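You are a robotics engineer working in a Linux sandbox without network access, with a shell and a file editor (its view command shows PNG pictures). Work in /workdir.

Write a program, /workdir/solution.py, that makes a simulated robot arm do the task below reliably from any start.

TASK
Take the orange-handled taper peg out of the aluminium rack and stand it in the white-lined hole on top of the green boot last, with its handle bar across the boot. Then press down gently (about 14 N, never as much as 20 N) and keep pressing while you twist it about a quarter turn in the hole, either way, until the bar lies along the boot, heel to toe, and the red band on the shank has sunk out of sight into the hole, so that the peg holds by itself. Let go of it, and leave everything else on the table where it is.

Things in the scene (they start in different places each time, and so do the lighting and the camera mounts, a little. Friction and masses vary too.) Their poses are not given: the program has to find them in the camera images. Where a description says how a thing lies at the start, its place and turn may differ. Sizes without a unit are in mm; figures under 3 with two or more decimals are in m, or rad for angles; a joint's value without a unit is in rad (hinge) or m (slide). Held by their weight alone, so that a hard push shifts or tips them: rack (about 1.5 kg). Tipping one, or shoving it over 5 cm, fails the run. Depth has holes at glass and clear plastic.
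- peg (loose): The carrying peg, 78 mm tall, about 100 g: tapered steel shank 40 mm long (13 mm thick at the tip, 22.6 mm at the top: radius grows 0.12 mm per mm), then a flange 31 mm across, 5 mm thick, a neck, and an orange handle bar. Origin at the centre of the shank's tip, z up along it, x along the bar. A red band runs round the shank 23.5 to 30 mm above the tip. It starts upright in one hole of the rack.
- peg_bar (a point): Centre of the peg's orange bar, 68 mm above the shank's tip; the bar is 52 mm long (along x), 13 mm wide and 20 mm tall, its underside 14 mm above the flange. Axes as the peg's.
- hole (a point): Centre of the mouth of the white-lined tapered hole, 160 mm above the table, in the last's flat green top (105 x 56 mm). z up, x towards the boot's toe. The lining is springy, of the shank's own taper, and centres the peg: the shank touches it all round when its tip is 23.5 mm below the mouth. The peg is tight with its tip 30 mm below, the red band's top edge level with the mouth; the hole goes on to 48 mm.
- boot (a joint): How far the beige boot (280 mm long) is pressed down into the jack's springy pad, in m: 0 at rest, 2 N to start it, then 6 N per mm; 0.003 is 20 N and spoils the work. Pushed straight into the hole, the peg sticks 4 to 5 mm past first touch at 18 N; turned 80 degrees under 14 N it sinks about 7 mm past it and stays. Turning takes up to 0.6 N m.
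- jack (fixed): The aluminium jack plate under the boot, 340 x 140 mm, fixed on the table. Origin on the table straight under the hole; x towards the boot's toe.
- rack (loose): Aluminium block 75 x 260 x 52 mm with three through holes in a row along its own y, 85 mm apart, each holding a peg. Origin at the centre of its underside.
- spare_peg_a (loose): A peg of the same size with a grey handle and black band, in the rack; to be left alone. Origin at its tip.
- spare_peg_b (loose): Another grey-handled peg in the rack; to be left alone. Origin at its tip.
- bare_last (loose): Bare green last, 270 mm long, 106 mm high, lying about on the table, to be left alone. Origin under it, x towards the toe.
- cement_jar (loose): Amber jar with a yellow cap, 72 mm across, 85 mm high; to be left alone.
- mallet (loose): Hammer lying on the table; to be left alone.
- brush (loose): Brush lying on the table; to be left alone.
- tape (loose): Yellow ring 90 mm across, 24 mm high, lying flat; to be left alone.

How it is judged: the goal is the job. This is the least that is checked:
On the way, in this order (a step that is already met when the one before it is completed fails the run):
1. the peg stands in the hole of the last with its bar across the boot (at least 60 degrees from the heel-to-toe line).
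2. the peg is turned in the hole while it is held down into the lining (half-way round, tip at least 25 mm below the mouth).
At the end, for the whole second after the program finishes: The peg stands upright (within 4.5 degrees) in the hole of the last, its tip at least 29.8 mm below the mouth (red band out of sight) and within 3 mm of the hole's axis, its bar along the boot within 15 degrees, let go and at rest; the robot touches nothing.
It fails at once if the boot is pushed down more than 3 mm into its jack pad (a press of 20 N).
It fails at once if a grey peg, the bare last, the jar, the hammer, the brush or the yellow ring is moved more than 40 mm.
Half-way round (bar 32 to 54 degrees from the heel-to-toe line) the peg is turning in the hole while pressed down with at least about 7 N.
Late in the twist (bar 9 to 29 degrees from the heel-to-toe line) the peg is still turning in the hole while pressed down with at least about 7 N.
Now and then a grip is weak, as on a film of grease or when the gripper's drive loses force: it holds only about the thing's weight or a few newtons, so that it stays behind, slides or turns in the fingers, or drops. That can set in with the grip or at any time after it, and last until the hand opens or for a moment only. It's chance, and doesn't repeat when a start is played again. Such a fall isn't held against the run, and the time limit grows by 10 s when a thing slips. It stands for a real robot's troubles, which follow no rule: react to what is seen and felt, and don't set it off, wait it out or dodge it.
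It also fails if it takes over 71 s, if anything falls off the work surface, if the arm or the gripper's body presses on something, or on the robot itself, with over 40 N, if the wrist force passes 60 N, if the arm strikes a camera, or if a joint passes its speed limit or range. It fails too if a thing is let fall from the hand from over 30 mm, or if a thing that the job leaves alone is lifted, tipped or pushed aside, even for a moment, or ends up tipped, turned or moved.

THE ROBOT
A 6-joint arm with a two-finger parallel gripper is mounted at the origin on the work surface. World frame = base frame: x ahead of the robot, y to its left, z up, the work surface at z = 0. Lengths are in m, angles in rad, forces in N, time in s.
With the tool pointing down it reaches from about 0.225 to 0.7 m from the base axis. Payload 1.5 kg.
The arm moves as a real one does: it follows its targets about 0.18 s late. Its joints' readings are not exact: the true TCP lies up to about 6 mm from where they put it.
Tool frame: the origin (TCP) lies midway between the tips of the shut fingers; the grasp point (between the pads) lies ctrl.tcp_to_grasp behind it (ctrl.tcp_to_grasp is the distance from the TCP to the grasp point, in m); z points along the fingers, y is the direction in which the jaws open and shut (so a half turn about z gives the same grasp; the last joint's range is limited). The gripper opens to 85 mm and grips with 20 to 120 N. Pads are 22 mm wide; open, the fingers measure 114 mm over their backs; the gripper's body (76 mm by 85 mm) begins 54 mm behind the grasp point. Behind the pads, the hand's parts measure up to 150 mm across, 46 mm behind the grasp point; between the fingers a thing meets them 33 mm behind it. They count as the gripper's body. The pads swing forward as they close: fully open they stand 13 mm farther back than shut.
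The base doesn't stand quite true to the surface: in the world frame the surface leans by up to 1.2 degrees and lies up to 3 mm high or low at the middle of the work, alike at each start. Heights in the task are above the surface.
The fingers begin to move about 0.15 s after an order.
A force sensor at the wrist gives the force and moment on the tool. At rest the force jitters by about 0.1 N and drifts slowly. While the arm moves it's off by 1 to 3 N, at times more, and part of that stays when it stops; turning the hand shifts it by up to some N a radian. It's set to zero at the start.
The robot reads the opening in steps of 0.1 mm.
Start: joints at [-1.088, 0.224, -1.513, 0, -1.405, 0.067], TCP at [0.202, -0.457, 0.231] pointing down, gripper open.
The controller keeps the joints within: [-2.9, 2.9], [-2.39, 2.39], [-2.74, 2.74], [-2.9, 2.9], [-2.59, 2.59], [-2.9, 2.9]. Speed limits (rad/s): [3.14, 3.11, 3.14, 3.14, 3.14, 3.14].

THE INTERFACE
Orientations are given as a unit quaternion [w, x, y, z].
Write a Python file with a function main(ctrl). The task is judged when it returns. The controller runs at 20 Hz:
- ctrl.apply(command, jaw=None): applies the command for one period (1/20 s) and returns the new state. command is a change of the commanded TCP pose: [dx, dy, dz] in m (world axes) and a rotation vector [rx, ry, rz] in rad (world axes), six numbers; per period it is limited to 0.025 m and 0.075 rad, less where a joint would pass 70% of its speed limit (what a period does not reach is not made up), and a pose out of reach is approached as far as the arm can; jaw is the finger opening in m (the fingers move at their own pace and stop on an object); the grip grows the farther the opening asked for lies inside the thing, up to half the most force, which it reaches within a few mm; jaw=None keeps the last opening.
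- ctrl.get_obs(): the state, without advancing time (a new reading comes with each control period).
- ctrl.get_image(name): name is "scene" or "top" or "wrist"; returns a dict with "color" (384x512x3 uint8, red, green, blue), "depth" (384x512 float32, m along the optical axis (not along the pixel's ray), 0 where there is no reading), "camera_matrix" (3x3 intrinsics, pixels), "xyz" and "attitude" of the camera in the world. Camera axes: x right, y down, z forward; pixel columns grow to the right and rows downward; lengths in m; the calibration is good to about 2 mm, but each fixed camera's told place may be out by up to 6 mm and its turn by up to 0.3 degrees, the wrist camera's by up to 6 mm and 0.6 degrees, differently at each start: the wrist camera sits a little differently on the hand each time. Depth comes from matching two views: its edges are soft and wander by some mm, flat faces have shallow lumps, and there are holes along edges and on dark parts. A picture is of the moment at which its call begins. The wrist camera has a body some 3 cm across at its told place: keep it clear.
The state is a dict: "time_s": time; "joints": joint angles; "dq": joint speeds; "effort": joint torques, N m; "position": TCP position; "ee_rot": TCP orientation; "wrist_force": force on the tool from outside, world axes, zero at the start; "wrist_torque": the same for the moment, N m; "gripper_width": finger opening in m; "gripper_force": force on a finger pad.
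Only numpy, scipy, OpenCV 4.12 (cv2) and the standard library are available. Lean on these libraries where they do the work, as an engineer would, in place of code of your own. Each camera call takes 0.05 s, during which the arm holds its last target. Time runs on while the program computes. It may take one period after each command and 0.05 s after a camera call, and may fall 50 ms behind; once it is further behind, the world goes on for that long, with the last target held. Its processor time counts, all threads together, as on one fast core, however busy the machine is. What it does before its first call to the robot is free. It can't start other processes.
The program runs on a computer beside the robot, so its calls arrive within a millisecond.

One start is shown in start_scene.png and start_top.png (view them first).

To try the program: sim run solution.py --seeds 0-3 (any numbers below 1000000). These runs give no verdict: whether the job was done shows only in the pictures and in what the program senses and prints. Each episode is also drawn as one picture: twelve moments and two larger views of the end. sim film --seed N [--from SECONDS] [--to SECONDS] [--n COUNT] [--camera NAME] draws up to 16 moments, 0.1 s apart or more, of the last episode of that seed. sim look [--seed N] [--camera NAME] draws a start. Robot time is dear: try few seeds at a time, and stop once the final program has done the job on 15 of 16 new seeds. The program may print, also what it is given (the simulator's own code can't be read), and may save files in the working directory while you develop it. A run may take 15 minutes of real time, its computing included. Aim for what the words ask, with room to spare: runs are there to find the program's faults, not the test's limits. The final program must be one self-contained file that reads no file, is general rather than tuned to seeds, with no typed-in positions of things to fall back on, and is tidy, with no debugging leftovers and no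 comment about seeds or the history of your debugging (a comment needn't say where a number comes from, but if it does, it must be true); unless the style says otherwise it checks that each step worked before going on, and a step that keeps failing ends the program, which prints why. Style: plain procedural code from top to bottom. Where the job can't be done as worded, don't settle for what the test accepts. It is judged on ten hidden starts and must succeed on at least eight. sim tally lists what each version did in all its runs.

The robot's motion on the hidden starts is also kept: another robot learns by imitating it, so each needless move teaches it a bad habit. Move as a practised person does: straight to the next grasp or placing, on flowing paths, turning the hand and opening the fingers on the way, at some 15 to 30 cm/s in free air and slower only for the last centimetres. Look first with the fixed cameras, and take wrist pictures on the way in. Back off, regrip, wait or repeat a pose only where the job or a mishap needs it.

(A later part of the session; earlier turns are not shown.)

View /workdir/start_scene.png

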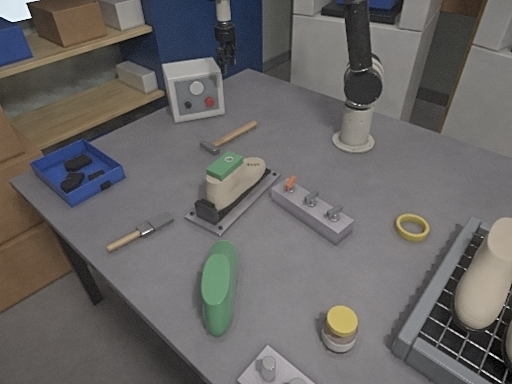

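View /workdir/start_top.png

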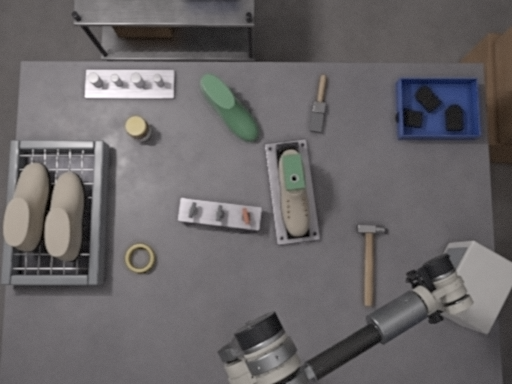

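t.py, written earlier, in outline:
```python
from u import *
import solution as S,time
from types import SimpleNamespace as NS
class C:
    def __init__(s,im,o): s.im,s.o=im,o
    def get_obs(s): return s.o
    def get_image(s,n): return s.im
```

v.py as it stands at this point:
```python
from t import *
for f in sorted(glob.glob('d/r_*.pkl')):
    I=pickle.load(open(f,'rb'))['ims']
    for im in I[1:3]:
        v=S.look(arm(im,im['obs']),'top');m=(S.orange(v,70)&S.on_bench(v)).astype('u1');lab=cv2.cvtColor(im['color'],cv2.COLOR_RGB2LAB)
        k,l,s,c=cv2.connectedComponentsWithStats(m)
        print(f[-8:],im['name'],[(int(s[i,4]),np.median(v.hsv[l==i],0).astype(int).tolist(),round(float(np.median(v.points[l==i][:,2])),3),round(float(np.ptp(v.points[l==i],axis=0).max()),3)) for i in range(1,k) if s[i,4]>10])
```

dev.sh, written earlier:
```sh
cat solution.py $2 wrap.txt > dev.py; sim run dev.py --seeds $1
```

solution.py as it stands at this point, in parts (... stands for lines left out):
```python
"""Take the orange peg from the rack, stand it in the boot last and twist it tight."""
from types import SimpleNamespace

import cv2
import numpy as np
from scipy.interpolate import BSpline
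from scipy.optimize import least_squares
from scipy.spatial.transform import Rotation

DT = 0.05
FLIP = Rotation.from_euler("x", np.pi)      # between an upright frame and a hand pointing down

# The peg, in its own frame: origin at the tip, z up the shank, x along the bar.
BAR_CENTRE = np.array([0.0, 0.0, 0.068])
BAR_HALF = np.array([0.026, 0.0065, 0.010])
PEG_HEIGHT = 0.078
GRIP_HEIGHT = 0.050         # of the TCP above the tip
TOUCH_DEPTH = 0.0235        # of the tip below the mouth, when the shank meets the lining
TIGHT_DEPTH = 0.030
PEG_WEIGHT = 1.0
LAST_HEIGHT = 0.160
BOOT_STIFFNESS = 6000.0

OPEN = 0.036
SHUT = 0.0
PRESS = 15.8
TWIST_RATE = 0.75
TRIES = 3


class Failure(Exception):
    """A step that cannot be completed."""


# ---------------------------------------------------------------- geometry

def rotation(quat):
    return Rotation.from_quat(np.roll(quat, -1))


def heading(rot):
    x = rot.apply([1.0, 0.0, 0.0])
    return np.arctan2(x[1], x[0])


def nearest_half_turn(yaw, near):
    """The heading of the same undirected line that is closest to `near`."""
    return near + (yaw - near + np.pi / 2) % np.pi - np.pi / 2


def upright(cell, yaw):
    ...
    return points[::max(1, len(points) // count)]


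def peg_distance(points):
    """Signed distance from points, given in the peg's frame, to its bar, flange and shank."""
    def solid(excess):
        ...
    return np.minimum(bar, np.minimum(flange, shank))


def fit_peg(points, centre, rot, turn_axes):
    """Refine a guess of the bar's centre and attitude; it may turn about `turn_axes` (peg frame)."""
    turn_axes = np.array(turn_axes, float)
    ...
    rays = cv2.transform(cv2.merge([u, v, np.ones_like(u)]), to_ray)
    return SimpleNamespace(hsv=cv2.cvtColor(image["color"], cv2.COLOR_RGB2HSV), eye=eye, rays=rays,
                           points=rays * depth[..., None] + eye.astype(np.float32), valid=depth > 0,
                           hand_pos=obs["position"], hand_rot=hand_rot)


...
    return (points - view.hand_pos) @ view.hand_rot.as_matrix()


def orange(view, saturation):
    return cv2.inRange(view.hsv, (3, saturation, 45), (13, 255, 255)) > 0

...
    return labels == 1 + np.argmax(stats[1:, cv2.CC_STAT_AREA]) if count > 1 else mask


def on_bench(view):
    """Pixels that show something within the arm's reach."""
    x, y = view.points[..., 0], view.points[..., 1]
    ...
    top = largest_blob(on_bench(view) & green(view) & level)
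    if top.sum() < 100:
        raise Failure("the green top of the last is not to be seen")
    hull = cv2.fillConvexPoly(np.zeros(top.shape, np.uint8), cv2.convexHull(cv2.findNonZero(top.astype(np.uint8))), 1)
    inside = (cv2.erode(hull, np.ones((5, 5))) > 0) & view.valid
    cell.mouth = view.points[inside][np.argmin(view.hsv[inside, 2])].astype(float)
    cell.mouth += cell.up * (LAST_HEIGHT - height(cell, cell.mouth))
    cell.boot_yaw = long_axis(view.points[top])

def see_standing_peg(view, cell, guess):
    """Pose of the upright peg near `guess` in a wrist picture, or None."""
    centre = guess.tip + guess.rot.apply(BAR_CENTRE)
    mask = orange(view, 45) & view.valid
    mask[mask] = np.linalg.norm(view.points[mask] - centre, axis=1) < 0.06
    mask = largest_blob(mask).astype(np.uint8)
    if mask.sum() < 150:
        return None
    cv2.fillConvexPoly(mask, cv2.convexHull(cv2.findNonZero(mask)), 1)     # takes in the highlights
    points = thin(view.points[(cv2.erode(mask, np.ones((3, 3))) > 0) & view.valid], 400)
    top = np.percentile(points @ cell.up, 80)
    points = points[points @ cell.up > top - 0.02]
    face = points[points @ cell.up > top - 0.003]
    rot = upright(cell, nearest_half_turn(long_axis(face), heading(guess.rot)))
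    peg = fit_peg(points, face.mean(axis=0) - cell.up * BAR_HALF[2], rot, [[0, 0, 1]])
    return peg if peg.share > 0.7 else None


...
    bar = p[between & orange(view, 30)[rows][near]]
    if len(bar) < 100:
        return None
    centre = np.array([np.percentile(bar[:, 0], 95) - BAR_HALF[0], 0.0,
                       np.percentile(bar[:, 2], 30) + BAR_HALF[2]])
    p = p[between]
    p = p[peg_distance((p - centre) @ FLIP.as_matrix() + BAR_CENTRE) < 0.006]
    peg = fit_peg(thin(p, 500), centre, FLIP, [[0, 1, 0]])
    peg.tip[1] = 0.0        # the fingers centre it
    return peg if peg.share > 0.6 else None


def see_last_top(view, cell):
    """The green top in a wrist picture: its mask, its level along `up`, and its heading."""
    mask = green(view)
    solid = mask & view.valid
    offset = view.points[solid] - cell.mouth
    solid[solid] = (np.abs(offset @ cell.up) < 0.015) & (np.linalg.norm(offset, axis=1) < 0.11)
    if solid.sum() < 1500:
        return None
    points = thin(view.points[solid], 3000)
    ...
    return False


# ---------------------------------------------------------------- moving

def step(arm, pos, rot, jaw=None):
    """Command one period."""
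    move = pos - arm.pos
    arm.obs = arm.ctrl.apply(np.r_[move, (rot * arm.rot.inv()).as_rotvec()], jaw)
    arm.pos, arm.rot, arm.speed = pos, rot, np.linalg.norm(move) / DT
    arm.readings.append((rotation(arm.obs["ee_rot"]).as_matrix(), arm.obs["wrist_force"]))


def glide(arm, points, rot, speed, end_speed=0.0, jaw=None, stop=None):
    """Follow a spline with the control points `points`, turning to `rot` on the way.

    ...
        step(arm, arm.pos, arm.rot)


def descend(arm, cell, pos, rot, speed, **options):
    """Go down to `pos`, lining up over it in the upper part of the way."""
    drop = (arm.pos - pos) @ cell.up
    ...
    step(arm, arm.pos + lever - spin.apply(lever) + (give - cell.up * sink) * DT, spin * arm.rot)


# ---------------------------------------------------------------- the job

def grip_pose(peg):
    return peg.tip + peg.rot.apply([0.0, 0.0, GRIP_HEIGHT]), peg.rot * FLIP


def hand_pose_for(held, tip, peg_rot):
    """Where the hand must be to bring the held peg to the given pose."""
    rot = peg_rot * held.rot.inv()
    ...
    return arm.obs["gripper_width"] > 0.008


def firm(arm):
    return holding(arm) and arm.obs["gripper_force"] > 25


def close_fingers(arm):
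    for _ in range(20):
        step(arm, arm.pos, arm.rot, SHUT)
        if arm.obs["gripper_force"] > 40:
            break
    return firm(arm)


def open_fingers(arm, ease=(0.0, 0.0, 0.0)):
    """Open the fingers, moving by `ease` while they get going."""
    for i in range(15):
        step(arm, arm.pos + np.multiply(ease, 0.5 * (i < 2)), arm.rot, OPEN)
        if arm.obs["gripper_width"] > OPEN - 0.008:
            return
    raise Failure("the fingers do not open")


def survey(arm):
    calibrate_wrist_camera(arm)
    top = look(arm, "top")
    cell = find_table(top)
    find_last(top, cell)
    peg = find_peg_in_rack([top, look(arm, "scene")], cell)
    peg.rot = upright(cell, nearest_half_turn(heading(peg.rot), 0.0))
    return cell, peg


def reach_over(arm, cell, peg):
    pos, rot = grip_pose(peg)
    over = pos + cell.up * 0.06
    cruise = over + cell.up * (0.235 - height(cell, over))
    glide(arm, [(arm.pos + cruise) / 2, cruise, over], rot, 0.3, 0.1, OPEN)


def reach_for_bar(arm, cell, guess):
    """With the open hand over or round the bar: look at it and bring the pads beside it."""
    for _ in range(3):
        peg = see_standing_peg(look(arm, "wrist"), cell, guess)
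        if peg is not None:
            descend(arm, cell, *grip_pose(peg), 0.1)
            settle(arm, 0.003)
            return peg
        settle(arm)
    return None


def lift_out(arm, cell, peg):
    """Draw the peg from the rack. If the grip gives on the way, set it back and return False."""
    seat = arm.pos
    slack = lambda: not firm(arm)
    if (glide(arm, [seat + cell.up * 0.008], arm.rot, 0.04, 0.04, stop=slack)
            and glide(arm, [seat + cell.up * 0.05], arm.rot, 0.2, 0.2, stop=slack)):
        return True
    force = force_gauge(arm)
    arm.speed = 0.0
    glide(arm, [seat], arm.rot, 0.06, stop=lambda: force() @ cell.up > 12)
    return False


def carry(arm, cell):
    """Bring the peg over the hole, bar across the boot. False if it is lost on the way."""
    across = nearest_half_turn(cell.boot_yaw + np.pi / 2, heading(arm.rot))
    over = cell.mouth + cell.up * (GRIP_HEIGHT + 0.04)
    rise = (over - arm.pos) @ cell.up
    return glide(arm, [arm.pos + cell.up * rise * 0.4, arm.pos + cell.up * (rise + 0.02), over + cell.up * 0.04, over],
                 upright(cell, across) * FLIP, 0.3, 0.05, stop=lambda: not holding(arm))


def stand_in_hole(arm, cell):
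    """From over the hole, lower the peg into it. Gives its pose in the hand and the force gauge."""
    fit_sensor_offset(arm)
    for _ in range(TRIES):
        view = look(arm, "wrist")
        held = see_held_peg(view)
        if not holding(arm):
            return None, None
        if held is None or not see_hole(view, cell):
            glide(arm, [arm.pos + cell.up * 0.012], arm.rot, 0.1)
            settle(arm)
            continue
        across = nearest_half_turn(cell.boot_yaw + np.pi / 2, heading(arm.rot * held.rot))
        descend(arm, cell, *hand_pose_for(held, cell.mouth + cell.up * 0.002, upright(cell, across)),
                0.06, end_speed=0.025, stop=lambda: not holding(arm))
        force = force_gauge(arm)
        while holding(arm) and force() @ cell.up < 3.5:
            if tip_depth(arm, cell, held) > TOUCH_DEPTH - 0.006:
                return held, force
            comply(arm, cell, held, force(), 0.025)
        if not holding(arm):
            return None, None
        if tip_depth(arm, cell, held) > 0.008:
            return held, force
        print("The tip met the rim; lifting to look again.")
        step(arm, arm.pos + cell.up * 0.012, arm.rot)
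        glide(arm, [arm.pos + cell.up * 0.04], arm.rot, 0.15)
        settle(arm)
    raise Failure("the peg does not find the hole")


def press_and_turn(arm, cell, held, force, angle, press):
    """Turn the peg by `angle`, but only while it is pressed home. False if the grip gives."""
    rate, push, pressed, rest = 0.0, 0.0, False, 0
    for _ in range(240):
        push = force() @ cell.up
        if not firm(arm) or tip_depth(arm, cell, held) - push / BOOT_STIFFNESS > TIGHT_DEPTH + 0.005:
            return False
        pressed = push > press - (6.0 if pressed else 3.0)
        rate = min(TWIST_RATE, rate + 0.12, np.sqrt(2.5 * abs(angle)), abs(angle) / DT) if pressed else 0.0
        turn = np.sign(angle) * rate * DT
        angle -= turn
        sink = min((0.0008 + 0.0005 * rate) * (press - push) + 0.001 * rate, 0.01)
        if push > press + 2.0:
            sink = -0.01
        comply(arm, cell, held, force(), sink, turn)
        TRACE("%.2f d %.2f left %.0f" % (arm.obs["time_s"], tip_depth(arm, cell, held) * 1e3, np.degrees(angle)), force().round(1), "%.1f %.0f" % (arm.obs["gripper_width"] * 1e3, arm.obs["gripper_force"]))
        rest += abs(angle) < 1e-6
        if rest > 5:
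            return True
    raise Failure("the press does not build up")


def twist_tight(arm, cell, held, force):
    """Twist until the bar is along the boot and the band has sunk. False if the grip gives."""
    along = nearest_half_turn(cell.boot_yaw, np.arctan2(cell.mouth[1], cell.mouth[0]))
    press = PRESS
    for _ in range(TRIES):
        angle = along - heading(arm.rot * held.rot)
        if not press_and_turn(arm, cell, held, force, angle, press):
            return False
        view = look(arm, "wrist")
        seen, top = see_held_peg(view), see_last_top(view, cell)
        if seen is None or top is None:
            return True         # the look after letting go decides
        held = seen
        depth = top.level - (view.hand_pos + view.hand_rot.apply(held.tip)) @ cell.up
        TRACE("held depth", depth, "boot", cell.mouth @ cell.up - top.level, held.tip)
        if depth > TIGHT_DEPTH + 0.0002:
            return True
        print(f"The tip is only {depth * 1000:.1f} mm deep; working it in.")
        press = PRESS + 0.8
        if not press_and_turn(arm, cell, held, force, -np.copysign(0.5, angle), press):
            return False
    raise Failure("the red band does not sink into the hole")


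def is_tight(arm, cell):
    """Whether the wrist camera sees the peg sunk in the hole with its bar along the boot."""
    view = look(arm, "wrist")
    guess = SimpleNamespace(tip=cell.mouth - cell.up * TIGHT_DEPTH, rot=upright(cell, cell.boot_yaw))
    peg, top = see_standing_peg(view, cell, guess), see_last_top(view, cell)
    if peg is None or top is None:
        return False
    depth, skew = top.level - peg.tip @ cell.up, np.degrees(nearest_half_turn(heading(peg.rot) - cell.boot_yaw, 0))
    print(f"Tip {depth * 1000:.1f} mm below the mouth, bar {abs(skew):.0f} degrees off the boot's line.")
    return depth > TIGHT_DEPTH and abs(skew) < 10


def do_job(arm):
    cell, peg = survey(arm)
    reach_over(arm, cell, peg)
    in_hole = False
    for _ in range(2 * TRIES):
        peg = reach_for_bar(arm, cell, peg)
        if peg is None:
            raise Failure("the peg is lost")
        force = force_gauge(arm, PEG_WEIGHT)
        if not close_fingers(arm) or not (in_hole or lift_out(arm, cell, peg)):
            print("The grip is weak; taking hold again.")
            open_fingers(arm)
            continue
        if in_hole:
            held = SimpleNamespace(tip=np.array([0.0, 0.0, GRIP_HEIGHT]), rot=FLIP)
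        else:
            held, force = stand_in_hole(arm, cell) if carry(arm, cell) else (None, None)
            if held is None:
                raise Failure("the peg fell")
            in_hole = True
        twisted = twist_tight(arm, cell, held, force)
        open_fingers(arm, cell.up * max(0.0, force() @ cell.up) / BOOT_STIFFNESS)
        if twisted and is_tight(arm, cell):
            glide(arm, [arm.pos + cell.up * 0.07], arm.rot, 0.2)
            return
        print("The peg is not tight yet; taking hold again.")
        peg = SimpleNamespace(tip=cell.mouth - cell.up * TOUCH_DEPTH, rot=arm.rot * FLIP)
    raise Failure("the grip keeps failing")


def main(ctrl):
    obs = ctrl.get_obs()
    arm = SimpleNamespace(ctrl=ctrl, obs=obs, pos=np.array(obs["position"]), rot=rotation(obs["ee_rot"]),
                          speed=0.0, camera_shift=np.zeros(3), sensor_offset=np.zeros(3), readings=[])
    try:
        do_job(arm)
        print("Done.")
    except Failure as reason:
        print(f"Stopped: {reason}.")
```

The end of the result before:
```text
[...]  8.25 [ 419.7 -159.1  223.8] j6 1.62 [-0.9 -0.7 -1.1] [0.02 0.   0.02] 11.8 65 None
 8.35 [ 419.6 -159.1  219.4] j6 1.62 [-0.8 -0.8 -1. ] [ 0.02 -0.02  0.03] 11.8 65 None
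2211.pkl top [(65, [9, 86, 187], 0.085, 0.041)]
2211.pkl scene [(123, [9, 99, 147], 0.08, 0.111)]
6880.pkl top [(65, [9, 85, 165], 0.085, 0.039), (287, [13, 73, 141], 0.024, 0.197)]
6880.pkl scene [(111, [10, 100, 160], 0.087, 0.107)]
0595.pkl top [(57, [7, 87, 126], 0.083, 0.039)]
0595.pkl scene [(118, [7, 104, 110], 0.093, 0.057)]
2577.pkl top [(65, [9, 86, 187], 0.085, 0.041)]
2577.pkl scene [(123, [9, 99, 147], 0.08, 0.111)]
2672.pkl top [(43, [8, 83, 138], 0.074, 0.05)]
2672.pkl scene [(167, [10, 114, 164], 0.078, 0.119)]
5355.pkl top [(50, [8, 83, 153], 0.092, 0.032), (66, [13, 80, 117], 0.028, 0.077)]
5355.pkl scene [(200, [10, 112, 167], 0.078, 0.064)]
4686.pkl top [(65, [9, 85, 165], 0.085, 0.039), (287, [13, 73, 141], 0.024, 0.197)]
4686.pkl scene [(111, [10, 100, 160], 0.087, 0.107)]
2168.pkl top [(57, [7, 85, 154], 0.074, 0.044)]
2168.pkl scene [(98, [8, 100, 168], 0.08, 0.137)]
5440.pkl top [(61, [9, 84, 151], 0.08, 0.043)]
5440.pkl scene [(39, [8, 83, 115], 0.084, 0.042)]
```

```bash
cd /workdir; python3 - <<'E'
s=open('solution.py').read()
def rep(a,b):
    global s
    assert s.count(a)==1,(s.count(a),a)
    s=s.replace(a,b)
def between(a,b,new):
    global s
    i=s.index(a);j=s.index(b,i)
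    s=s[:i]+new+s[j:]

between('"""Take the orange','class Failure','''"""Take the orange peg from the rack, stand it in the boot last and twist it tight.

The fixed cameras give rough places, the wrist camera refines them on the way in, and the wrist
force sensor governs the press. A weak grip is renewed; a fallen peg is stood up and taken again.
Units are m, rad, N and s.
"""
from itertools import product
from types import SimpleNamespace

import cv2
import numpy as np
from scipy.interpolate import BSpline
from scipy.optimize import least_squares
from scipy.spatial import cKDTree
from scipy.spatial.transform import Rotation

DT = 0.05
FLIP = Rotation.from_euler("x", np.pi)      # between an upright frame and a hand pointing down

# The peg, in its own frame: origin at the tip, z up the shank, x along the bar.
BAR_CENTRE = np.array([0.0, 0.0, 0.068])
BAR_HALF = np.array([0.026, 0.0065, 0.010])
GRIP_HEIGHT = 0.050         # of the TCP above the tip
PEG_WEIGHT = 1.0
LYING_SLOPE = 0.22          # of the shank when the peg lies on its tip and flange

LAST_HEIGHT = 0.160
TOUCH_DEPTH = 0.0235        # of the tip below the mouth, when the shank meets the lining
TIGHT_DEPTH = 0.030         # the same, when the red band is out of sight
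BOOT_STIFFNESS = 6000.0

PRESS = 14.8 + PEG_WEIGHT   # load on the boot: the hand's push and the peg's weight
TWIST_RATE = 0.75
OPEN, OPEN_FOR_BAR_ENDS, SHUT = 0.036, 0.070, 0.0
TRIES = 3

# The arm: for each joint, its axis and the offset from it to the next joint (last: to the TCP).
JOINT_AXES = np.array([[0, 0, 1], [0, 1, 0], [0, -1, 0], [0, 0, 1], [0, -1, 0], [0, 0, 1]], float)
LINKS = np.array([[0, 0.0126, 0.2616], [0, 0, 0.3573], [0, 0, 0.4255], [0, -0.0459, 0], [0, 0, 0.3083], [0, 0, 0]])
JOINT_RANGE = np.array([2.9, 2.39, 2.74, 2.9, 2.59, 2.9])

# Balls (x, y, z, radius) in the tool frame round the open fingers, the body, the camera and the wrist.
HAND_BALLS = np.array([[0, side * y, z, r] for side in (-1, 1)
                       for y, z, r in ((0.040, -0.018, 0.012), (0.044, -0.040, 0.016), (0.050, -0.075, 0.027))]
                      + [[0, 0, -0.105, 0.048], [0, 0, -0.16, 0.05], [0, 0, -0.22, 0.05], [0, 0, -0.30, 0.09],
                         [0.08, -0.025, -0.142, 0.035]])


''')

rep('''def peg_distance(points):''','''def bar_centre(peg):
    return peg.tip + peg.rot.apply(BAR_CENTRE)


def peg_distance(points):''')
rep('''def fit_peg(''','''def distance_to(peg, points):
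    return peg_distance((points - peg.tip) @ peg.rot.as_matrix())


def fit_peg(''')
rep("    centre = guess.tip + guess.rot.apply(BAR_CENTRE)\n","")
rep("view.points[mask] - centre, axis=1) < 0.06","view.points[mask] - bar_centre(guess), axis=1) < 0.06")
rep("    return peg if peg.share > 0.7 else None","    return peg if peg.share > 0.8 and np.linalg.norm(peg.tip - guess.tip) < 0.035 else None")
rep('''    hull = cv2.fillConvexPoly(np.zeros(top.shape, np.uint8), cv2.convexHull(cv2.findNonZero(top.astype(np.uint8))), 1)
    inside = (cv2.erode(hull, np.ones((5, 5))) > 0) & view.valid
''','''    inside = filled(top, margin=2) & view.valid
''')
rep('''def on_bench(view):''','''def filled(mask, margin):
    """The mask's convex hull, less `margin` pixels all round."""
    hull = mask.astype(np.uint8)
    cv2.fillConvexPoly(hull, cv2.convexHull(cv2.findNonZero(hull)), 1)
    return cv2.erode(hull, np.ones((2 * margin + 1,) * 2)) > 0


def on_bench(view):''')
rep('''    mask = largest_blob(mask).astype(np.uint8)
''','''    mask = largest_blob(mask)
''')
rep('''    cv2.fillConvexPoly(mask, cv2.convexHull(cv2.findNonZero(mask)), 1)     # takes in the highlights
    points = thin(view.points[(cv2.erode(mask, np.ones((3, 3))) > 0) & view.valid], 400)
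''','''    points = thin(view.points[filled(mask, margin=1) & view.valid], 400)     # highlights included
''')
between("    centre = np.array([np.percentile(bar[:, 0], 95)","def see_last_top",'''    p = p[between]
    for pitch in (0.0, 0.3, -0.3, 0.6, -0.6):
        rot = FLIP * Rotation.from_euler("y", pitch)
        x, _, z = (bar @ rot.as_matrix()).T
        centre = rot.apply([np.percentile(x, 95) - BAR_HALF[0], 0.0, np.percentile(z, 70) - BAR_HALF[2]])
        guess = SimpleNamespace(tip=centre - rot.apply(BAR_CENTRE), rot=rot)
        peg = fit_peg(thin(p[distance_to(guess, p) < 0.006], 500), centre, rot, [[0, 1, 0]])
        if np.mean(np.abs(distance_to(peg, bar)) < 0.002) > 0.8:
            peg.tip[1] = 0.0        # the fingers centre it
            return peg
    return None


''')
rep('''# ---------------------------------------------------------------- moving
''','''def find_bar_anywhere(views, cell):
    """Rough centre of the largest orange patch of the bar's size in any of the views, or None."""
    best, best_area = None, 1.5e-4
    for view in views:
        mask = orange(view, 60) & on_bench(view) & (height(cell, view.points) < 0.23) & beyond_hand(view)
        count, labels, stats, _ = cv2.connectedComponentsWithStats(mask.astype(np.uint8))
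        for label in 1 + np.flatnonzero(stats[1:, cv2.CC_STAT_AREA] > 15):
            points, hue = view.points[labels == label], np.median(view.hsv[labels == label, 0])
            centre = np.median(points, axis=0).astype(float)
            area = len(points) * (np.linalg.norm(centre - view.eye) / view.focal) ** 2
            compact = np.percentile(np.linalg.norm(points - centre, axis=1), 80) < 0.032
            if compact and 5 <= hue <= 11 and area > best_area:
                best, best_area = centre, area
    return best


def see_loose_peg(view, cell, place):
    """Pose of the peg, standing or lying with its bar near `place`, in a wrist picture, or None."""
    near = view.valid & (np.linalg.norm(view.points - place, axis=2) < 0.11)
    mask = largest_blob(near & orange(view, 45))
    if mask.sum() < 150:
        return None
    bar = thin(view.points[filled(mask, margin=1) & near], 300).astype(float)
    around = view.points[near & (height(cell, view.points) > 0.005)]
    yaw, best, best_count = long_axis(bar), None, 0
    slope = np.pi / 2 - LYING_SLOPE
    for tilt in (0.0, slope, -slope):
        rot = upright(cell, yaw) * Rotation.from_euler("x", tilt)
        peg = fit_peg(bar, bar.mean(axis=0) - cell.up * 0.006, rot, [[0, 1, 0], [0, 0, 1]])
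        peg = refit_peg(peg, around)
        count = np.sum(np.abs(distance_to(peg, around)) < 0.0015)
        if peg.share > 0.6 and count > best_count:
            best, best_count = peg, count
    return best


def refit_peg(peg, points):
    """Refine the whole pose from those of the points that are near it."""
    near = points[distance_to(peg, points) < 0.005]
    if len(near) < 100:
        return SimpleNamespace(tip=peg.tip, rot=peg.rot, share=0.0)
    return fit_peg(thin(near, 500), bar_centre(peg), peg.rot, np.eye(3))


def find_obstacles(view, cell, peg):
    """Tops of the things on the table: from the wrist picture near the peg, from the survey elsewhere."""
    seen = thin(view.points[view.valid & beyond_hand(view) & (height(cell, view.points) > 0.008)], 20000)
    seen = seen[(distance_to(peg, seen) > 0.01) & (np.linalg.norm(seen[:, :2] - peg.tip[:2], axis=1) < 0.2)]
    seen = seen[cKDTree(seen).query(seen, 6)[0][:, -1] < 0.004]       # drops stray points at edges
    far = np.linalg.norm(cell.clutter[:, :2] - bar_centre(peg)[:2], axis=1) > 0.1
    points = np.vstack([seen, cell.clutter[far]])
    return SimpleNamespace(heights=height(cell, points), tree=cKDTree(points[:, :2]))


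# ---------------------------------------------------------------- moving
''')
rep('''def orange(view''','''def beyond_hand(view):
    """Pixels that do not show the hand itself."""
    return view.points[..., 2] < view.hand_pos[2] - 0.005


def orange(view''')
rep('''hand_pos=obs["position"], hand_rot=hand_rot)''','''focal=image["camera_matrix"][0][0], hand_pos=obs["position"], hand_rot=hand_rot)''')
rep('''arm.obs["wrist_force"]))
''','''arm.obs["wrist_force"]))
    arm.weak_time = 0.0 if arm.obs["gripper_force"] > 25 else arm.weak_time + DT
''')
between("def glide(","def descend(",'''def route(start, start_rot, points, rot):
    """A spline with the given control points: its length, its turn and its pose at a share of the way."""
    control = np.vstack([start, *points])
    degree = min(3, len(control) - 1)
    knots = np.r_[np.zeros(degree), np.linspace(0, 1, len(control) - degree + 1), np.ones(degree)]
    path = BSpline(knots, control, degree)(np.linspace(0, 1, 200))
    arc = np.r_[0, np.cumsum(np.linalg.norm(np.diff(path, axis=0), axis=1))]
    turn = (rot * start_rot.inv()).as_rotvec()

    def pose(share):
        return (np.array([np.interp(share * arc[-1], arc, axis) for axis in path.T]),
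                Rotation.from_rotvec(turn * share ** 2 * (3 - 2 * share)) * start_rot)

    return max(arc[-1], 1e-6), max(np.linalg.norm(turn), 1e-6), pose


def glide(arm, points, rot, speed, end_speed=0.0, jaw=None, stop=None, turn_rate=0.8):
    """Follow a spline with the control points `points`, turning to `rot`. False if `stop` ends it."""
    length, turn, pose = route(arm.pos, arm.rot, points, rot)
    speed = min(speed, turn_rate * length / turn)
    done, pace = 0.0, arm.speed
    while done < length:
        pace = min(speed, pace + 0.7 * DT, np.sqrt(end_speed ** 2 + 0.8 * (length - done)))
        done = min(length, done + pace * DT)
        step(arm, *pose(done / length), jaw)
        if stop is not None and stop():
            arm.speed = 0.0
            return False
    arm.speed = end_speed
    return True


def wait(arm, seconds, jaw=None):
    for _ in range(round(seconds / DT)):
        step(arm, arm.pos, arm.rot, jaw)


def settle(arm):
    """Let the arm catch up with its target; if it does not, go on from where it is."""
    for _ in range(12):
        if np.linalg.norm(arm.obs["position"] - arm.pos) < 0.003:
            return
        wait(arm, DT)
    arm.pos, arm.rot = np.array(arm.obs["position"]), rotation(arm.obs["ee_rot"])


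def halt(arm):
    """Take the target back to where the lagging arm is, so that it stops short."""
    back = arm.obs["position"] - arm.pos
    step(arm, arm.pos + back * min(1.0, 0.02 / max(np.linalg.norm(back), 1e-6)), arm.rot)
    arm.speed = 0.0


''')
between("# ---------------------------------------------------------------- the job","def hand_pose_for",'''def follow(joints, pos, rot):
    """The joint angles next to `joints` that give the pose, or None if they are not safe to use."""
    goal = rot.as_matrix() @ np.diag([-1.0, -1.0, 1.0])
    for _ in range(8):
        frame, origins, axes = np.eye(3), [np.zeros(3)], []
        for angle, axis, link in zip(joints, JOINT_AXES, LINKS):
            frame = frame @ cv2.Rodrigues(axis * angle)[0]
            axes.append(frame @ axis)
            origins.append(origins[-1] + frame @ link)
        error = np.r_[pos - origins[-1], cv2.Rodrigues(goal @ frame.T)[0].ravel()]
        if np.linalg.norm(error) < 0.005:
            bent = joints[2] < -0.4 and joints[4] < -0.5        # elbow and wrist are far from straight
            return joints if bent and np.all(np.abs(joints) < JOINT_RANGE - 0.1) else None
        jacobian = np.c_[np.cross(axes, origins[-1] - np.array(origins[:-1])), axes].T
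        joints = joints + np.linalg.lstsq(jacobian, error, rcond=0.01)[0]
    return None


def hand_is_clear(cell, obstacles, pos, rot):
    for centre, radius in zip(pos + rot.apply(HAND_BALLS[:, :3]), HAND_BALLS[:, 3]):
        below = obstacles.tree.query_ball_point(centre[:2], radius)
        if height(cell, centre) - radius < obstacles.heights[below].max(initial=0.0):
            return False
    return True


def rehearse(cell, obstacles, joints, pos, rot, moves):
    """The joint angles after the (points, rot) glides, or None if the arm can't make them freely."""
    if not all(hand_is_clear(cell, obstacles, points[-1], end_rot) for points, end_rot in moves):
        return None
    for points, end_rot in moves:
        length, turn, pose = route(pos, rot, points, end_rot)
        for share in np.linspace(0, 1, 2 + int(length / 0.04 + turn / 0.3))[1:]:
            pos, rot = pose(share)
            joints = follow(joints, pos, rot)
            if joints is None or not hand_is_clear(cell, obstacles, pos, rot):
                return None
    return joints


# ---------------------------------------------------------------- holding

def grip_pose(peg):
    return peg.tip + peg.rot.apply([0.0, 0.0, GRIP_HEIGHT]), peg.rot * FLIP


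''')
s=s[:s.index("def firm(arm)")]+'''def close_fingers(arm):
    """True if they close firmly on something."""
    for _ in range(20):
        step(arm, arm.pos, arm.rot, SHUT)
        if arm.obs["gripper_force"] > 40:
            break
    return holding(arm) and arm.weak_time == 0


def open_fingers(arm, width=OPEN, ease=np.zeros(3)):
    """Open the fingers, moving by `ease` while they get going."""
    for i in range(20):
        step(arm, arm.pos + ease * (0.5 if i < 2 else 0.0), arm.rot, width)
        if arm.obs["gripper_width"] > width - 0.008:
            return
    raise Failure("the fingers do not open")


# ---------------------------------------------------------------- the job

def survey(arm):
    calibrate_wrist_camera(arm)
    top = look(arm, "top")
    cell = find_table(top)
    find_last(top, cell)
    level = height(cell, top.points)
    cell.clutter = top.points[top.valid & (level > 0.015) & (level < 0.22)]
    return cell, find_peg_in_rack([top, look(arm, "scene")], cell)


def way_over(cell, start, peg):
    """The glide from `start` to the point over a standing peg where the wrist camera looks at it."""
    pos, _ = grip_pose(peg)
    over = pos + cell.up * 0.06
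    cruise = over + cell.up * max(0.02, 0.235 - height(cell, over))
    halfway = (start + cruise) / 2
    halfway[2] = max(halfway[2], cruise[2])
    return [halfway, cruise, over], upright(cell, nearest_half_turn(heading(peg.rot), 0.0)) * FLIP


def reach_for_bar(arm, cell, guess):
    """With the open hand over or round the bar: look at it and bring the pads beside it."""
    guess = SimpleNamespace(tip=guess.tip, rot=arm.rot * FLIP)
    for _ in range(2):
        peg = see_standing_peg(look(arm, "wrist"), cell, guess)
        if peg is not None:
            descend(arm, cell, *grip_pose(peg), 0.1)
            settle(arm)
            return peg
        wait(arm, 0.3)
    return None


def lift_out(arm, cell):
    """Lift the peg clear of where it stands. If the grip gives for good, set it back: False."""
    seat = arm.pos
    if glide(arm, [seat + cell.up * 0.05], arm.rot, 0.2, 0.2, stop=lambda: arm.weak_time > 0.12):
        return True
    halt(arm)
    settle(arm)
    if holding(arm) and arm.weak_time == 0:
        return True
    if holding(arm) and not glide(arm, [seat + cell.up * 0.003], arm.rot, 0.04, stop=lambda: not holding(arm)):
        halt(arm)
    return False


def boot_headings(arm, cell):
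    """Headings of the bar along and across the boot that keep the last joint well inside its range."""
    outward = np.arctan2(cell.mouth[1], cell.mouth[0])
    along = nearest_half_turn(cell.boot_yaw, outward)
    options = [yaw for yaw in (along - np.pi / 2, along + np.pi / 2) if abs(yaw - outward) < 2.6]
    return along, min(options, key=lambda yaw: abs(yaw - heading(arm.rot)))


def carry(arm, cell):
    """Bring the peg over the hole, bar across the boot. False if it is lost on the way."""
    over = cell.mouth + cell.up * (GRIP_HEIGHT + 0.04)
    rise = (over - arm.pos) @ cell.up
    points = [arm.pos + cell.up * rise * 0.4, arm.pos + cell.up * (rise + 0.02), over + cell.up * 0.04, over]
    rot = upright(cell, boot_headings(arm, cell)[1]) * FLIP
    return glide(arm, points, rot, 0.3, 0.05, stop=lambda: not holding(arm))


def stand_in_hole(arm, cell):
    """Lower the peg into the hole. Gives its pose in the hand and a force gauge, or None if it is lost."""
    for _ in range(TRIES):
        view = look(arm, "wrist")
        held = see_held_peg(view)
        if held is None or not see_hole(view, cell):
            glide(arm, [arm.pos + cell.up * 0.015], arm.rot, 0.1)
            settle(arm)
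            if not holding(arm):
                return None
            continue
        across = upright(cell, boot_headings(arm, cell)[1])
        descend(arm, cell, *hand_pose_for(held, cell.mouth + cell.up * 0.002, across), 0.06,
                end_speed=0.025, stop=lambda: not holding(arm))
        if not arm.sensor_offset.any():
            fit_sensor_offset(arm)
        force = force_gauge(arm)
        for _ in range(60):
            if not holding(arm) or force() @ cell.up > 3.5:
                break
            if tip_depth(arm, cell, held) > TOUCH_DEPTH - 0.006:
                return held, force
            comply(arm, cell, held, force(), 0.025)
        halt(arm)
        if not holding(arm):
            return None
        if tip_depth(arm, cell, held) > 0.008:
            return held, force
        print("The tip met something early; lifting to look again.")
        step(arm, arm.pos + cell.up * 0.008, arm.rot)
        glide(arm, [arm.pos + cell.up * 0.045], arm.rot, 0.15)
        settle(arm)
    raise Failure("the peg does not find the hole")


def press_and_turn(arm, cell, held, force, angle, press):
    """Turn the peg by `angle`, but only while it is pressed home. False if the grip gives."""
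    rate, pressed, rest = 0.0, False, 0
    for _ in range(200):
        push = force() @ cell.up
        slid = tip_depth(arm, cell, held) - push / BOOT_STIFFNESS > TIGHT_DEPTH + 0.004
        if arm.weak_time > 0.25 or slid:
            halt(arm)
            return False
        pressed = arm.weak_time == 0 and push > press - (6.0 if pressed else 3.0)
        rate = min(TWIST_RATE, rate + 0.12, np.sqrt(2.5 * abs(angle)), abs(angle) / DT) if pressed else 0.0
        turn = np.sign(angle) * rate * DT
        angle -= turn
        # The peg sinks more easily while it turns, so the hand follows it faster.
        sink = min((0.0008 + 0.0005 * rate) * (press - push) + 0.001 * rate, 0.01)
        if push > press + 2.0:
            sink = -0.01
        elif arm.weak_time > 0:
            sink = 0.0
        comply(arm, cell, held, force(), sink, turn)
        TRACE("%.2f d %.2f left %.0f" % (arm.obs["time_s"], tip_depth(arm, cell, held) * 1e3, np.degrees(angle)), force().round(1), "%.1f %.0f" % (arm.obs["gripper_width"] * 1e3, arm.obs["gripper_force"]))
        rest += abs(angle) < 1e-6
        if rest > 5:
            return True
    raise Failure("the press does not build up")


def twist_tight(arm, cell, held, force):
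    """Twist until the bar is along the boot and the band has sunk. False if a new grip is needed."""
    if held.tip[2] > GRIP_HEIGHT + 0.012 or (FLIP * held.rot).magnitude() > 0.15:
        return False
    along, press = boot_headings(arm, cell)[0], PRESS
    for _ in range(TRIES):
        angle = along - heading(arm.rot * held.rot)
        if not press_and_turn(arm, cell, held, force, angle, press):
            return False
        view = look(arm, "wrist")
        held, top = see_held_peg(view), see_last_top(view, cell)
        if held is None or top is None:
            return True         # the look after letting go decides
        depth = top.level - (view.hand_pos + view.hand_rot.apply(held.tip)) @ cell.up
        TRACE("held depth", depth, "boot", cell.mouth @ cell.up - top.level, held.tip)
        if depth > TIGHT_DEPTH + 0.0002:
            return True
        print(f"The tip is only {depth * 1000:.1f} mm deep; working it in.")
        # The boot's own sinking shows the load, whatever the force sensor's error.
        load = 2.0 + BOOT_STIFFNESS * (cell.mouth @ cell.up - top.level)
        press = np.clip(force() @ cell.up + PRESS + 0.8 - load, PRESS, PRESS + 2.0)
        if not press_and_turn(arm, cell, held, force, -np.copysign(0.5, angle), press):
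            return False
    raise Failure("the red band does not sink into the hole")


def is_tight(arm, cell):
    """Whether the wrist camera sees the peg sunk in the hole with its bar along the boot."""
    view = look(arm, "wrist")
    guess = SimpleNamespace(tip=cell.mouth - cell.up * TIGHT_DEPTH, rot=upright(cell, cell.boot_yaw))
    peg, top = see_standing_peg(view, cell, guess), see_last_top(view, cell)
    if peg is None or top is None:
        return False
    depth = top.level - peg.tip @ cell.up
    skew = abs(np.degrees(nearest_half_turn(heading(peg.rot) - cell.boot_yaw, 0.0)))
    print(f"Tip {depth * 1000:.1f} mm below the mouth, bar {skew:.0f} degrees off the boot's line.")
    return depth > TIGHT_DEPTH and skew < 10


# ---------------------------------------------------------------- after a fall

def search(arm, cell):
    """Find the peg wherever it has come to rest. Gives its pose and the wrist picture of it."""
    wait(arm, 0.7, OPEN)
    for _ in range(TRIES):
        place = find_bar_anywhere([look(arm, name) for name in ("wrist", "scene", "top")], cell)
        high = arm.pos + cell.up * max(0.0, 0.26 - height(cell, arm.pos))
        if place is None:
            aside = Rotation.from_euler("z", -np.copysign(0.45, arm.pos[1]))
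            glide(arm, [high, aside.apply(high)], aside * arm.rot, 0.25)
            settle(arm)
            continue
        over = place + cell.up * max(0.07, 0.19 - height(cell, place))
        over[:2] *= np.clip(np.hypot(*over[:2]), 0.3, 0.66) / np.hypot(*over[:2])
        rot = upright(cell, np.arctan2(over[1], over[0])) * FLIP
        glide(arm, [high, np.r_[over[:2], high[2]], over], rot, 0.25)
        settle(arm)
        view = look(arm, "wrist")
        peg = see_loose_peg(view, cell, place)
        if peg is not None:
            return peg, view
    raise Failure("the fallen peg is not to be found")


def plan_standing_up(arm, cell, peg, obstacles):
    """Glides that take a lying peg by the ends of its bar and stand it on a clear spot of the table.

    The hand leans one way to pick it up and the other way to set it down.
    """
    up, centre, axis = cell.up, bar_centre(peg), peg.rot.apply([0.0, 0.0, 1.0])
    to_tip = upright(cell, np.arctan2(-axis[1], -axis[0]))
    spots = np.array([[r * np.cos(a), r * np.sin(a), 0.0]
                      for r, a in product(np.arange(0.36, 0.57, 0.04), np.arange(-0.6, 0.9, 0.06))])
    spots[:, 2] -= height(cell, spots)
    room = obstacles.tree.query(spots[:, :2])[0]
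    cost = np.linalg.norm(spots - centre, axis=1) + 10 * np.maximum(0.0, 0.12 - room)
    spots = spots[np.argsort(cost)[[0, 4, 10]]]
    for lean, half_turn in product((0.7, 0.5, 0.3, 0.1), (0.0, np.pi)):
        pick_rot = to_tip * FLIP * Rotation.from_euler("YZ", [lean, half_turn])
        pick = centre + pick_rot.apply([0.0, 0.0, arm.ctrl.tcp_to_grasp])
        before = pick - pick_rot.apply([0.0, 0.0, 0.06])
        reach = [([np.r_[before[:2], arm.pos[2]], before], pick_rot), ([pick], pick_rot)]
        joints = rehearse(cell, obstacles, arm.obs["joints"], arm.pos, arm.rot, reach)
        if joints is None:
            continue
        across = pick_rot.apply([0.0, 1.0, 0.0])
        peg_rot = Rotation.from_matrix(np.c_[across, np.cross(axis, across), axis])
        held = SimpleNamespace(tip=pick_rot.inv().apply(peg.tip - pick), rot=pick_rot.inv() * peg_rot)
        for spot, swing in product(spots, (0.0, 0.8, -0.8, 1.6, -1.6, 2.4, -2.4)):
            standing = SimpleNamespace(tip=spot, rot=upright(cell, heading(peg_rot) + swing))
            place, rot = hand_pose_for(held, spot + up * 0.012, standing.rot)
            away = place + up * 0.02 - rot.apply([0.0, 0.0, 0.05])
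            moves = [([pick + up * 0.2, place + up * 0.18, place], rot), ([away], rot),
                     way_over(cell, away, standing)]
            if rehearse(cell, obstacles, joints, pick, pick_rot, moves) is not None:
                return reach + moves, standing
    raise Failure("the fallen peg lies where the hand cannot get at it")


def stand_up(arm, cell, peg, obstacles):
    """Stand a lying peg on the table and end over it. Gives its pose, or None if it is lost again."""
    (before, pick, place, away, over), standing = plan_standing_up(arm, cell, peg, obstacles)
    glide(arm, *before, 0.2, jaw=OPEN_FOR_BAR_ENDS, turn_rate=0.6)
    settle(arm)
    view = look(arm, "wrist")
    closer = refit_peg(peg, view.points[view.valid & (height(cell, view.points) > 0.005)])
    shift = bar_centre(closer) - bar_centre(peg) if closer.share > 0.6 else np.zeros(3)
    force = force_gauge(arm)
    if not glide(arm, [pick[0][-1] + shift], pick[1], 0.05, stop=lambda: np.linalg.norm(force()) > 6):
        halt(arm)
    settle(arm)
    if not (close_fingers(arm) and glide(arm, *place, 0.2, 0.01, stop=lambda: not holding(arm), turn_rate=0.6)):
        open_fingers(arm, OPEN_FOR_BAR_ENDS)
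        return None
    wait(arm, 0.3)
    force = force_gauge(arm)
    glide(arm, [arm.pos - cell.up * 0.025], arm.rot, 0.008, stop=lambda: force() @ cell.up > 2)
    halt(arm)
    open_fingers(arm, OPEN_FOR_BAR_ENDS)
    wait(arm, 0.1)
    glide(arm, *away, 0.1, 0.05)
    glide(arm, *over, 0.2, jaw=OPEN, turn_rate=0.6)
    settle(arm)
    return standing


def recover(arm, cell):
    """After losing the peg: get it standing again, with the open hand over it. Gives its pose."""
    for _ in range(TRIES):
        print("The peg is lost; looking for it.")
        peg, view = search(arm, cell)
        rise = peg.rot.apply([0.0, 0.0, 1.0]) @ cell.up
        if rise > 0.96:
            glide(arm, *way_over(cell, arm.pos, peg), 0.2, 0.05)
            return peg
        if not -0.3 < rise < 0.75:
            raise Failure("the fallen peg is propped up where it cannot be gripped")
        peg = stand_up(arm, cell, peg, find_obstacles(view, cell, peg))
        if peg is not None:
            return peg
    raise Failure("the fallen peg cannot be stood up")


# ---------------------------------------------------------------- top to bottom

def do_job(arm):
    cell, peg = survey(arm)
    glide(arm, *way_over(cell, arm.pos, peg), 0.3, 0.1, OPEN)
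    for _ in range(2 * TRIES):
        peg = reach_for_bar(arm, cell, peg)
        if peg is None:
            peg = recover(arm, cell)
            continue
        in_hole = np.linalg.norm(peg.tip - (cell.mouth - cell.up * TOUCH_DEPTH)) < 0.02
        held, force = SimpleNamespace(tip=np.array([0.0, 0.0, GRIP_HEIGHT]), rot=FLIP), force_gauge(arm, PEG_WEIGHT)
        if not close_fingers(arm) or not (in_hole or lift_out(arm, cell)):
            print("The grip is weak; taking hold again.")
            open_fingers(arm)
            continue

        if not in_hole:
            stood = carry(arm, cell) and stand_in_hole(arm, cell)
            if not stood:
                peg = recover(arm, cell)
                continue
            held, force = stood

        twisted = twist_tight(arm, cell, held, force)
        open_fingers(arm, ease=cell.up * max(0.0, force() @ cell.up) / BOOT_STIFFNESS)
        if twisted and is_tight(arm, cell):
            glide(arm, [arm.pos + cell.up * 0.07], arm.rot, 0.2)
            return
        print("The peg is not tight yet; taking hold again.")
        peg = SimpleNamespace(tip=cell.mouth - cell.up * TOUCH_DEPTH, rot=arm.rot * FLIP)
    raise Failure("the grip keeps failing")


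def main(ctrl):
    obs = ctrl.get_obs()
    arm = SimpleNamespace(ctrl=ctrl, obs=obs, pos=np.array(obs["position"]), rot=rotation(obs["ee_rot"]), speed=0.0,
                          camera_shift=np.zeros(3), sensor_offset=np.zeros(3), readings=[], weak_time=0.0)
    try:
        do_job(arm)
        print("Done.")
    except Failure as reason:
        print(f"Stopped: {reason}.")
'''
open('solution.py','w').write(s)
E
cat > v.py <<'E'
from t import *
# FK check + held-peg check on stored pictures
L=pickle.load(open('d/r_226994686.pkl','rb'))['log']
o=L[-1];print(S.follow(o['joints']+.1,o['position'],Rm(o['ee_rot'])),o['joints'])
for f in sorted(glob.glob('d/r_2269*.pkl')):
    I=pickle.load(open(f,'rb'))['ims'];a=arm(I[0],I[0]['obs']);S.calibrate_wrist_camera(a)
    for im in I[4:6]:
        v=S.look(arm(im,im['obs'],a.camera_shift),'wrist');p=S.see_held_peg(v);print(p and (p.tip,(S.FLIP*p.rot).as_rotvec(degrees=True)))
E
python3 v.py; sed -i 's/^VERB=4/VERB=6/' wrap.txt; bash dev.sh 5-8
```

```text
[ 0.1068  0.6666 -1.3223 -0.8112 -1.6777 -0.9336] [ 0.1069  0.6668 -1.3221 -0.8111 -1.6777 -0.9335]
(array([0.0012, 0.    , 0.051 ]), array([-0.    , -0.2502,  0.    ]))
(array([0.0019, 0.    , 0.051 ]), array([-0.    , -0.7924,  0.    ]))
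(array([0.0003, 0.    , 0.0512]), array([-0.    , -0.1419,  0.    ]))
(array([0.0012, 0.    , 0.0512]), array([-0.    , -0.8652,  0.    ]))
(array([0.    , 0.    , 0.0512]), array([-0.    ,  0.0838, -0.    ]))
(array([0.0013, 0.    , 0.0513]), array([-0.    , -0.8339,  0.    ]))
(array([-0.0003,  0.    ,  0.0548]), array([-0.    ,  0.2151, -0.    ]))
(array([0.0008, 0.    , 0.0548]), array([-0.    , -0.4796,  0.    ]))
(array([0.0007, 0.    , 0.0511]), array([-0.    , -0.2092,  0.    ]))
(array([0.0018, 0.    , 0.0511]), array([-0.    , -0.9203,  0.    ]))
seed 5: ran (14.25 s)
  peaks (forces smoothed over 0.04 s; joint_speed as a share of its limit): {'wrist_N': 14.98, 'joint_speed': 0.5}
  printed:
    9.10 d 21.99 left -90 [-2.9  3.3 11.2] 11.8 66
    9.40 d 23.50 left -87 [-2.8  2.5 15.3] 11.8 67
    9.70 d 24.32 left -74 [-1.8  2.  15.9] 11.8 67
    10.00 d 24.71 left -61 [-1.3  1.4 14.1] 11.8 67
    10.30 d 25.14 left -48 [-0.8  1.3 13.2] 11.8 67
    10.60 d 25.61 left -36 [-1.6  1.8 14.3] 11.8 67
    10.90 d 26.06 left -23 [-1.8  1.1 15.2] 11.8 67
    11.20 d 26.37 left -10 [-0.8  1.1 14.9] 11.8 67
    11.50 d 26.69 left -1 [-1.9  0.8 14.9] 11.8 67
    11.80 d 26.95 left 0 [-1.5  0.8 15.7] 11.8 67
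    held depth 0.03020252292969286 boot 0.0020556399071761933 [-0.0002  0.      0.0562]
    Tip 30.2 mm below the mouth, bar 1 degrees off the boot's line.
    Done.
    d/r_227333296.pkl
seed 6: ran (17.5 s)
  peaks (forces smoothed over 0.04 s; joint_speed as a share of its limit): {'wrist_N': 16.3, 'joint_speed': 0.29}
  printed:
    The grip is weak; taking hold again.
    11.75 d 23.58 left 90 [-2.7 -0.7  2.3] 12.1 60
    12.05 d 26.31 left 90 [-5.5 -1.1  6.6] 12.1 61
    12.35 d 28.02 left 90 [-5.6 -1.7 11.7] 12.1 62
    12.65 d 29.12 left 87 [-5.  -2.  14.8] 12.1 62
    12.95 d 30.10 left 74 [-4.4 -3.6 15.6] 12.1 63
    13.25 d 30.91 left 61 [-3.1 -2.3 15.2] 12.1 63
    13.55 d 31.49 left 48 [-1.9 -0.7 15.7] 12.1 63
    13.85 d 31.88 left 36 [-0.7 -1.2 16.1] 12.1 63
    14.15 d 32.12 left 23 [-1.5 -0.9 15.8] 12.1 63
    14.45 d 32.41 left 10 [-1.9 -0.6 14.9] 12.1 63
    14.75 d 32.65 left 1 [-0.8 -1.3 15.1] 12.1 63
    15.05 d 32.77 left 0 [-0.4 -0.5 15.2] 12.1 63
    held depth 0.030442199996336003 boot 0.002339614838259091 [0.002  0.     0.0507]
    Tip 30.3 mm below the mouth, bar 1 degrees off the boot's line.
    Done.
    d/r_227348271.pkl
seed 7: ran (16.55 s)
  peaks (forces smoothed over 0.04 s; joint_speed as a share of its limit): {'wrist_N': 16.15, 'joint_speed': 0.54}
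  printed:
    The peg is not tight yet; taking hold again.
    11.05 d 24.87 left -91 [-1.6  1.8  6.1] 12.1 61
    11.35 d 26.58 left -91 [-2.5  1.7 11.6] 12.1 62
    11.65 d 27.52 left -89 [-2.3  1.8 14.2] 12.1 63
    11.95 d 28.32 left -77 [-2.2  1.6 14.7] 12.1 63
    12.25 d 29.16 left -64 [-1.6  1.1 15.6] 12.1 63
    12.55 d 29.79 left -51 [-2.4  0.6 15.1] 12.1 63
    12.85 d 30.33 left -38 [-0.8  1.6 15.2] 12.1 63
    13.15 d 30.73 left -25 [-1.4  2.1 16.2] 12.1 63
    13.45 d 31.09 left -12 [-0.4  2.6 16.3] 12.1 63
    13.75 d 31.40 left -3 [-0.5  2.9 15.9] 12.1 63
    14.05 d 31.49 left 0 [ 0.4  2.9 15.6] 12.1 63
    held depth 0.030276328925507107 boot 0.0020987852692334052 [0.0008 0.     0.0509]
    Tip 30.3 mm below the mouth, bar 1 degrees off the boot's line.
    Done.
    d/r_227348212.pkl
seed 8: ran (16.35 s)
  peaks (forces smoothed over 0.04 s; joint_speed as a share of its limit): {'wrist_N': 16.71, 'joint_speed': 0.23}
  printed:
    7.90 d 23.31 left 90 [1.8 2.6 2.5] 12.1 60
    8.20 d 26.09 left 90 [2.2 4.4 7.1] 12.1 61
    8.50 d 27.66 left 90 [ 0.7  5.6 11.3] 12.1 62
    8.80 d 28.45 left 88 [ 0.4  5.9 13.8] 12.1 62
    9.10 d 29.01 left 76 [ 0.4  5.5 13.3] 12.1 62
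    9.40 d 30.06 left 63 [-0.   1.2 14.6] 12.1 62
    9.70 d 30.70 left 51 [-1.1 -0.  14.9] 12.1 62
    10.00 d 31.08 left 38 [-1.2 -0.3 14.6] 12.1 62
    10.30 d 31.60 left 25 [-0.8 -0.1 16. ] 12.1 62
    10.60 d 31.94 left 12 [-0.3 -0.1 15.6] 12.1 62
    10.90 d 32.23 left 2 [-1.1 -0.7 15.5] 12.1 62
    11.20 d 32.43 left 0 [-0.2  0.2 15.9] 12.1 62
    held depth 0.03003220275981207 boot 0.0023363755701788502 [0.0012 0.     0.0508]
    The tip is only 30.0 mm deep; working it in.
    11.50 d 32.37 left -28 [ 0.1 -0.3 15.6] 12.1 62
    11.80 d 32.39 left -17 [-1.4 -0.7 16. ] 12.1 62
    12.10 d 32.41 left -5 [-1.3  0.8 14.6] 12.1 62
    12.40 d 32.81 left -0 [ 0.4  1.2 16. ] 12.1 63
    12.70 d 32.82 left 0 [-0.9  0.7 15.8] 12.1 62
    13.00 d 33.15 left 21 [-0.9  0.7 17.3] 12.1 63
    13.30 d 33.18 left 9 [-0.5  1.2 16.9] 12.1 62
    13.60 d 33.51 left 1 [-0.4 -0.9 17.5] 12.1 63
    13.90 d 33.51 left 0 [ 0.6  1.4 16.9] 12.1 63
    held depth 0.03100248858768183 boot 0.0024592264807242192 [0.0009 0.     0.0508]
    Tip 31.0 mm below the mouth, bar 1 degrees off the boot's line.
    Done.
    d/r_227339744.pkl
seed 5 drawn, picture: /workdir/pics/film_21_5.png
seed 6 drawn, picture: /workdir/pics/film_21_6.png
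seed 7 drawn, picture: /workdir/pics/film_21_7.png
seed 8 drawn, picture: /workdir/pics/film_21_8.png
4 run
```

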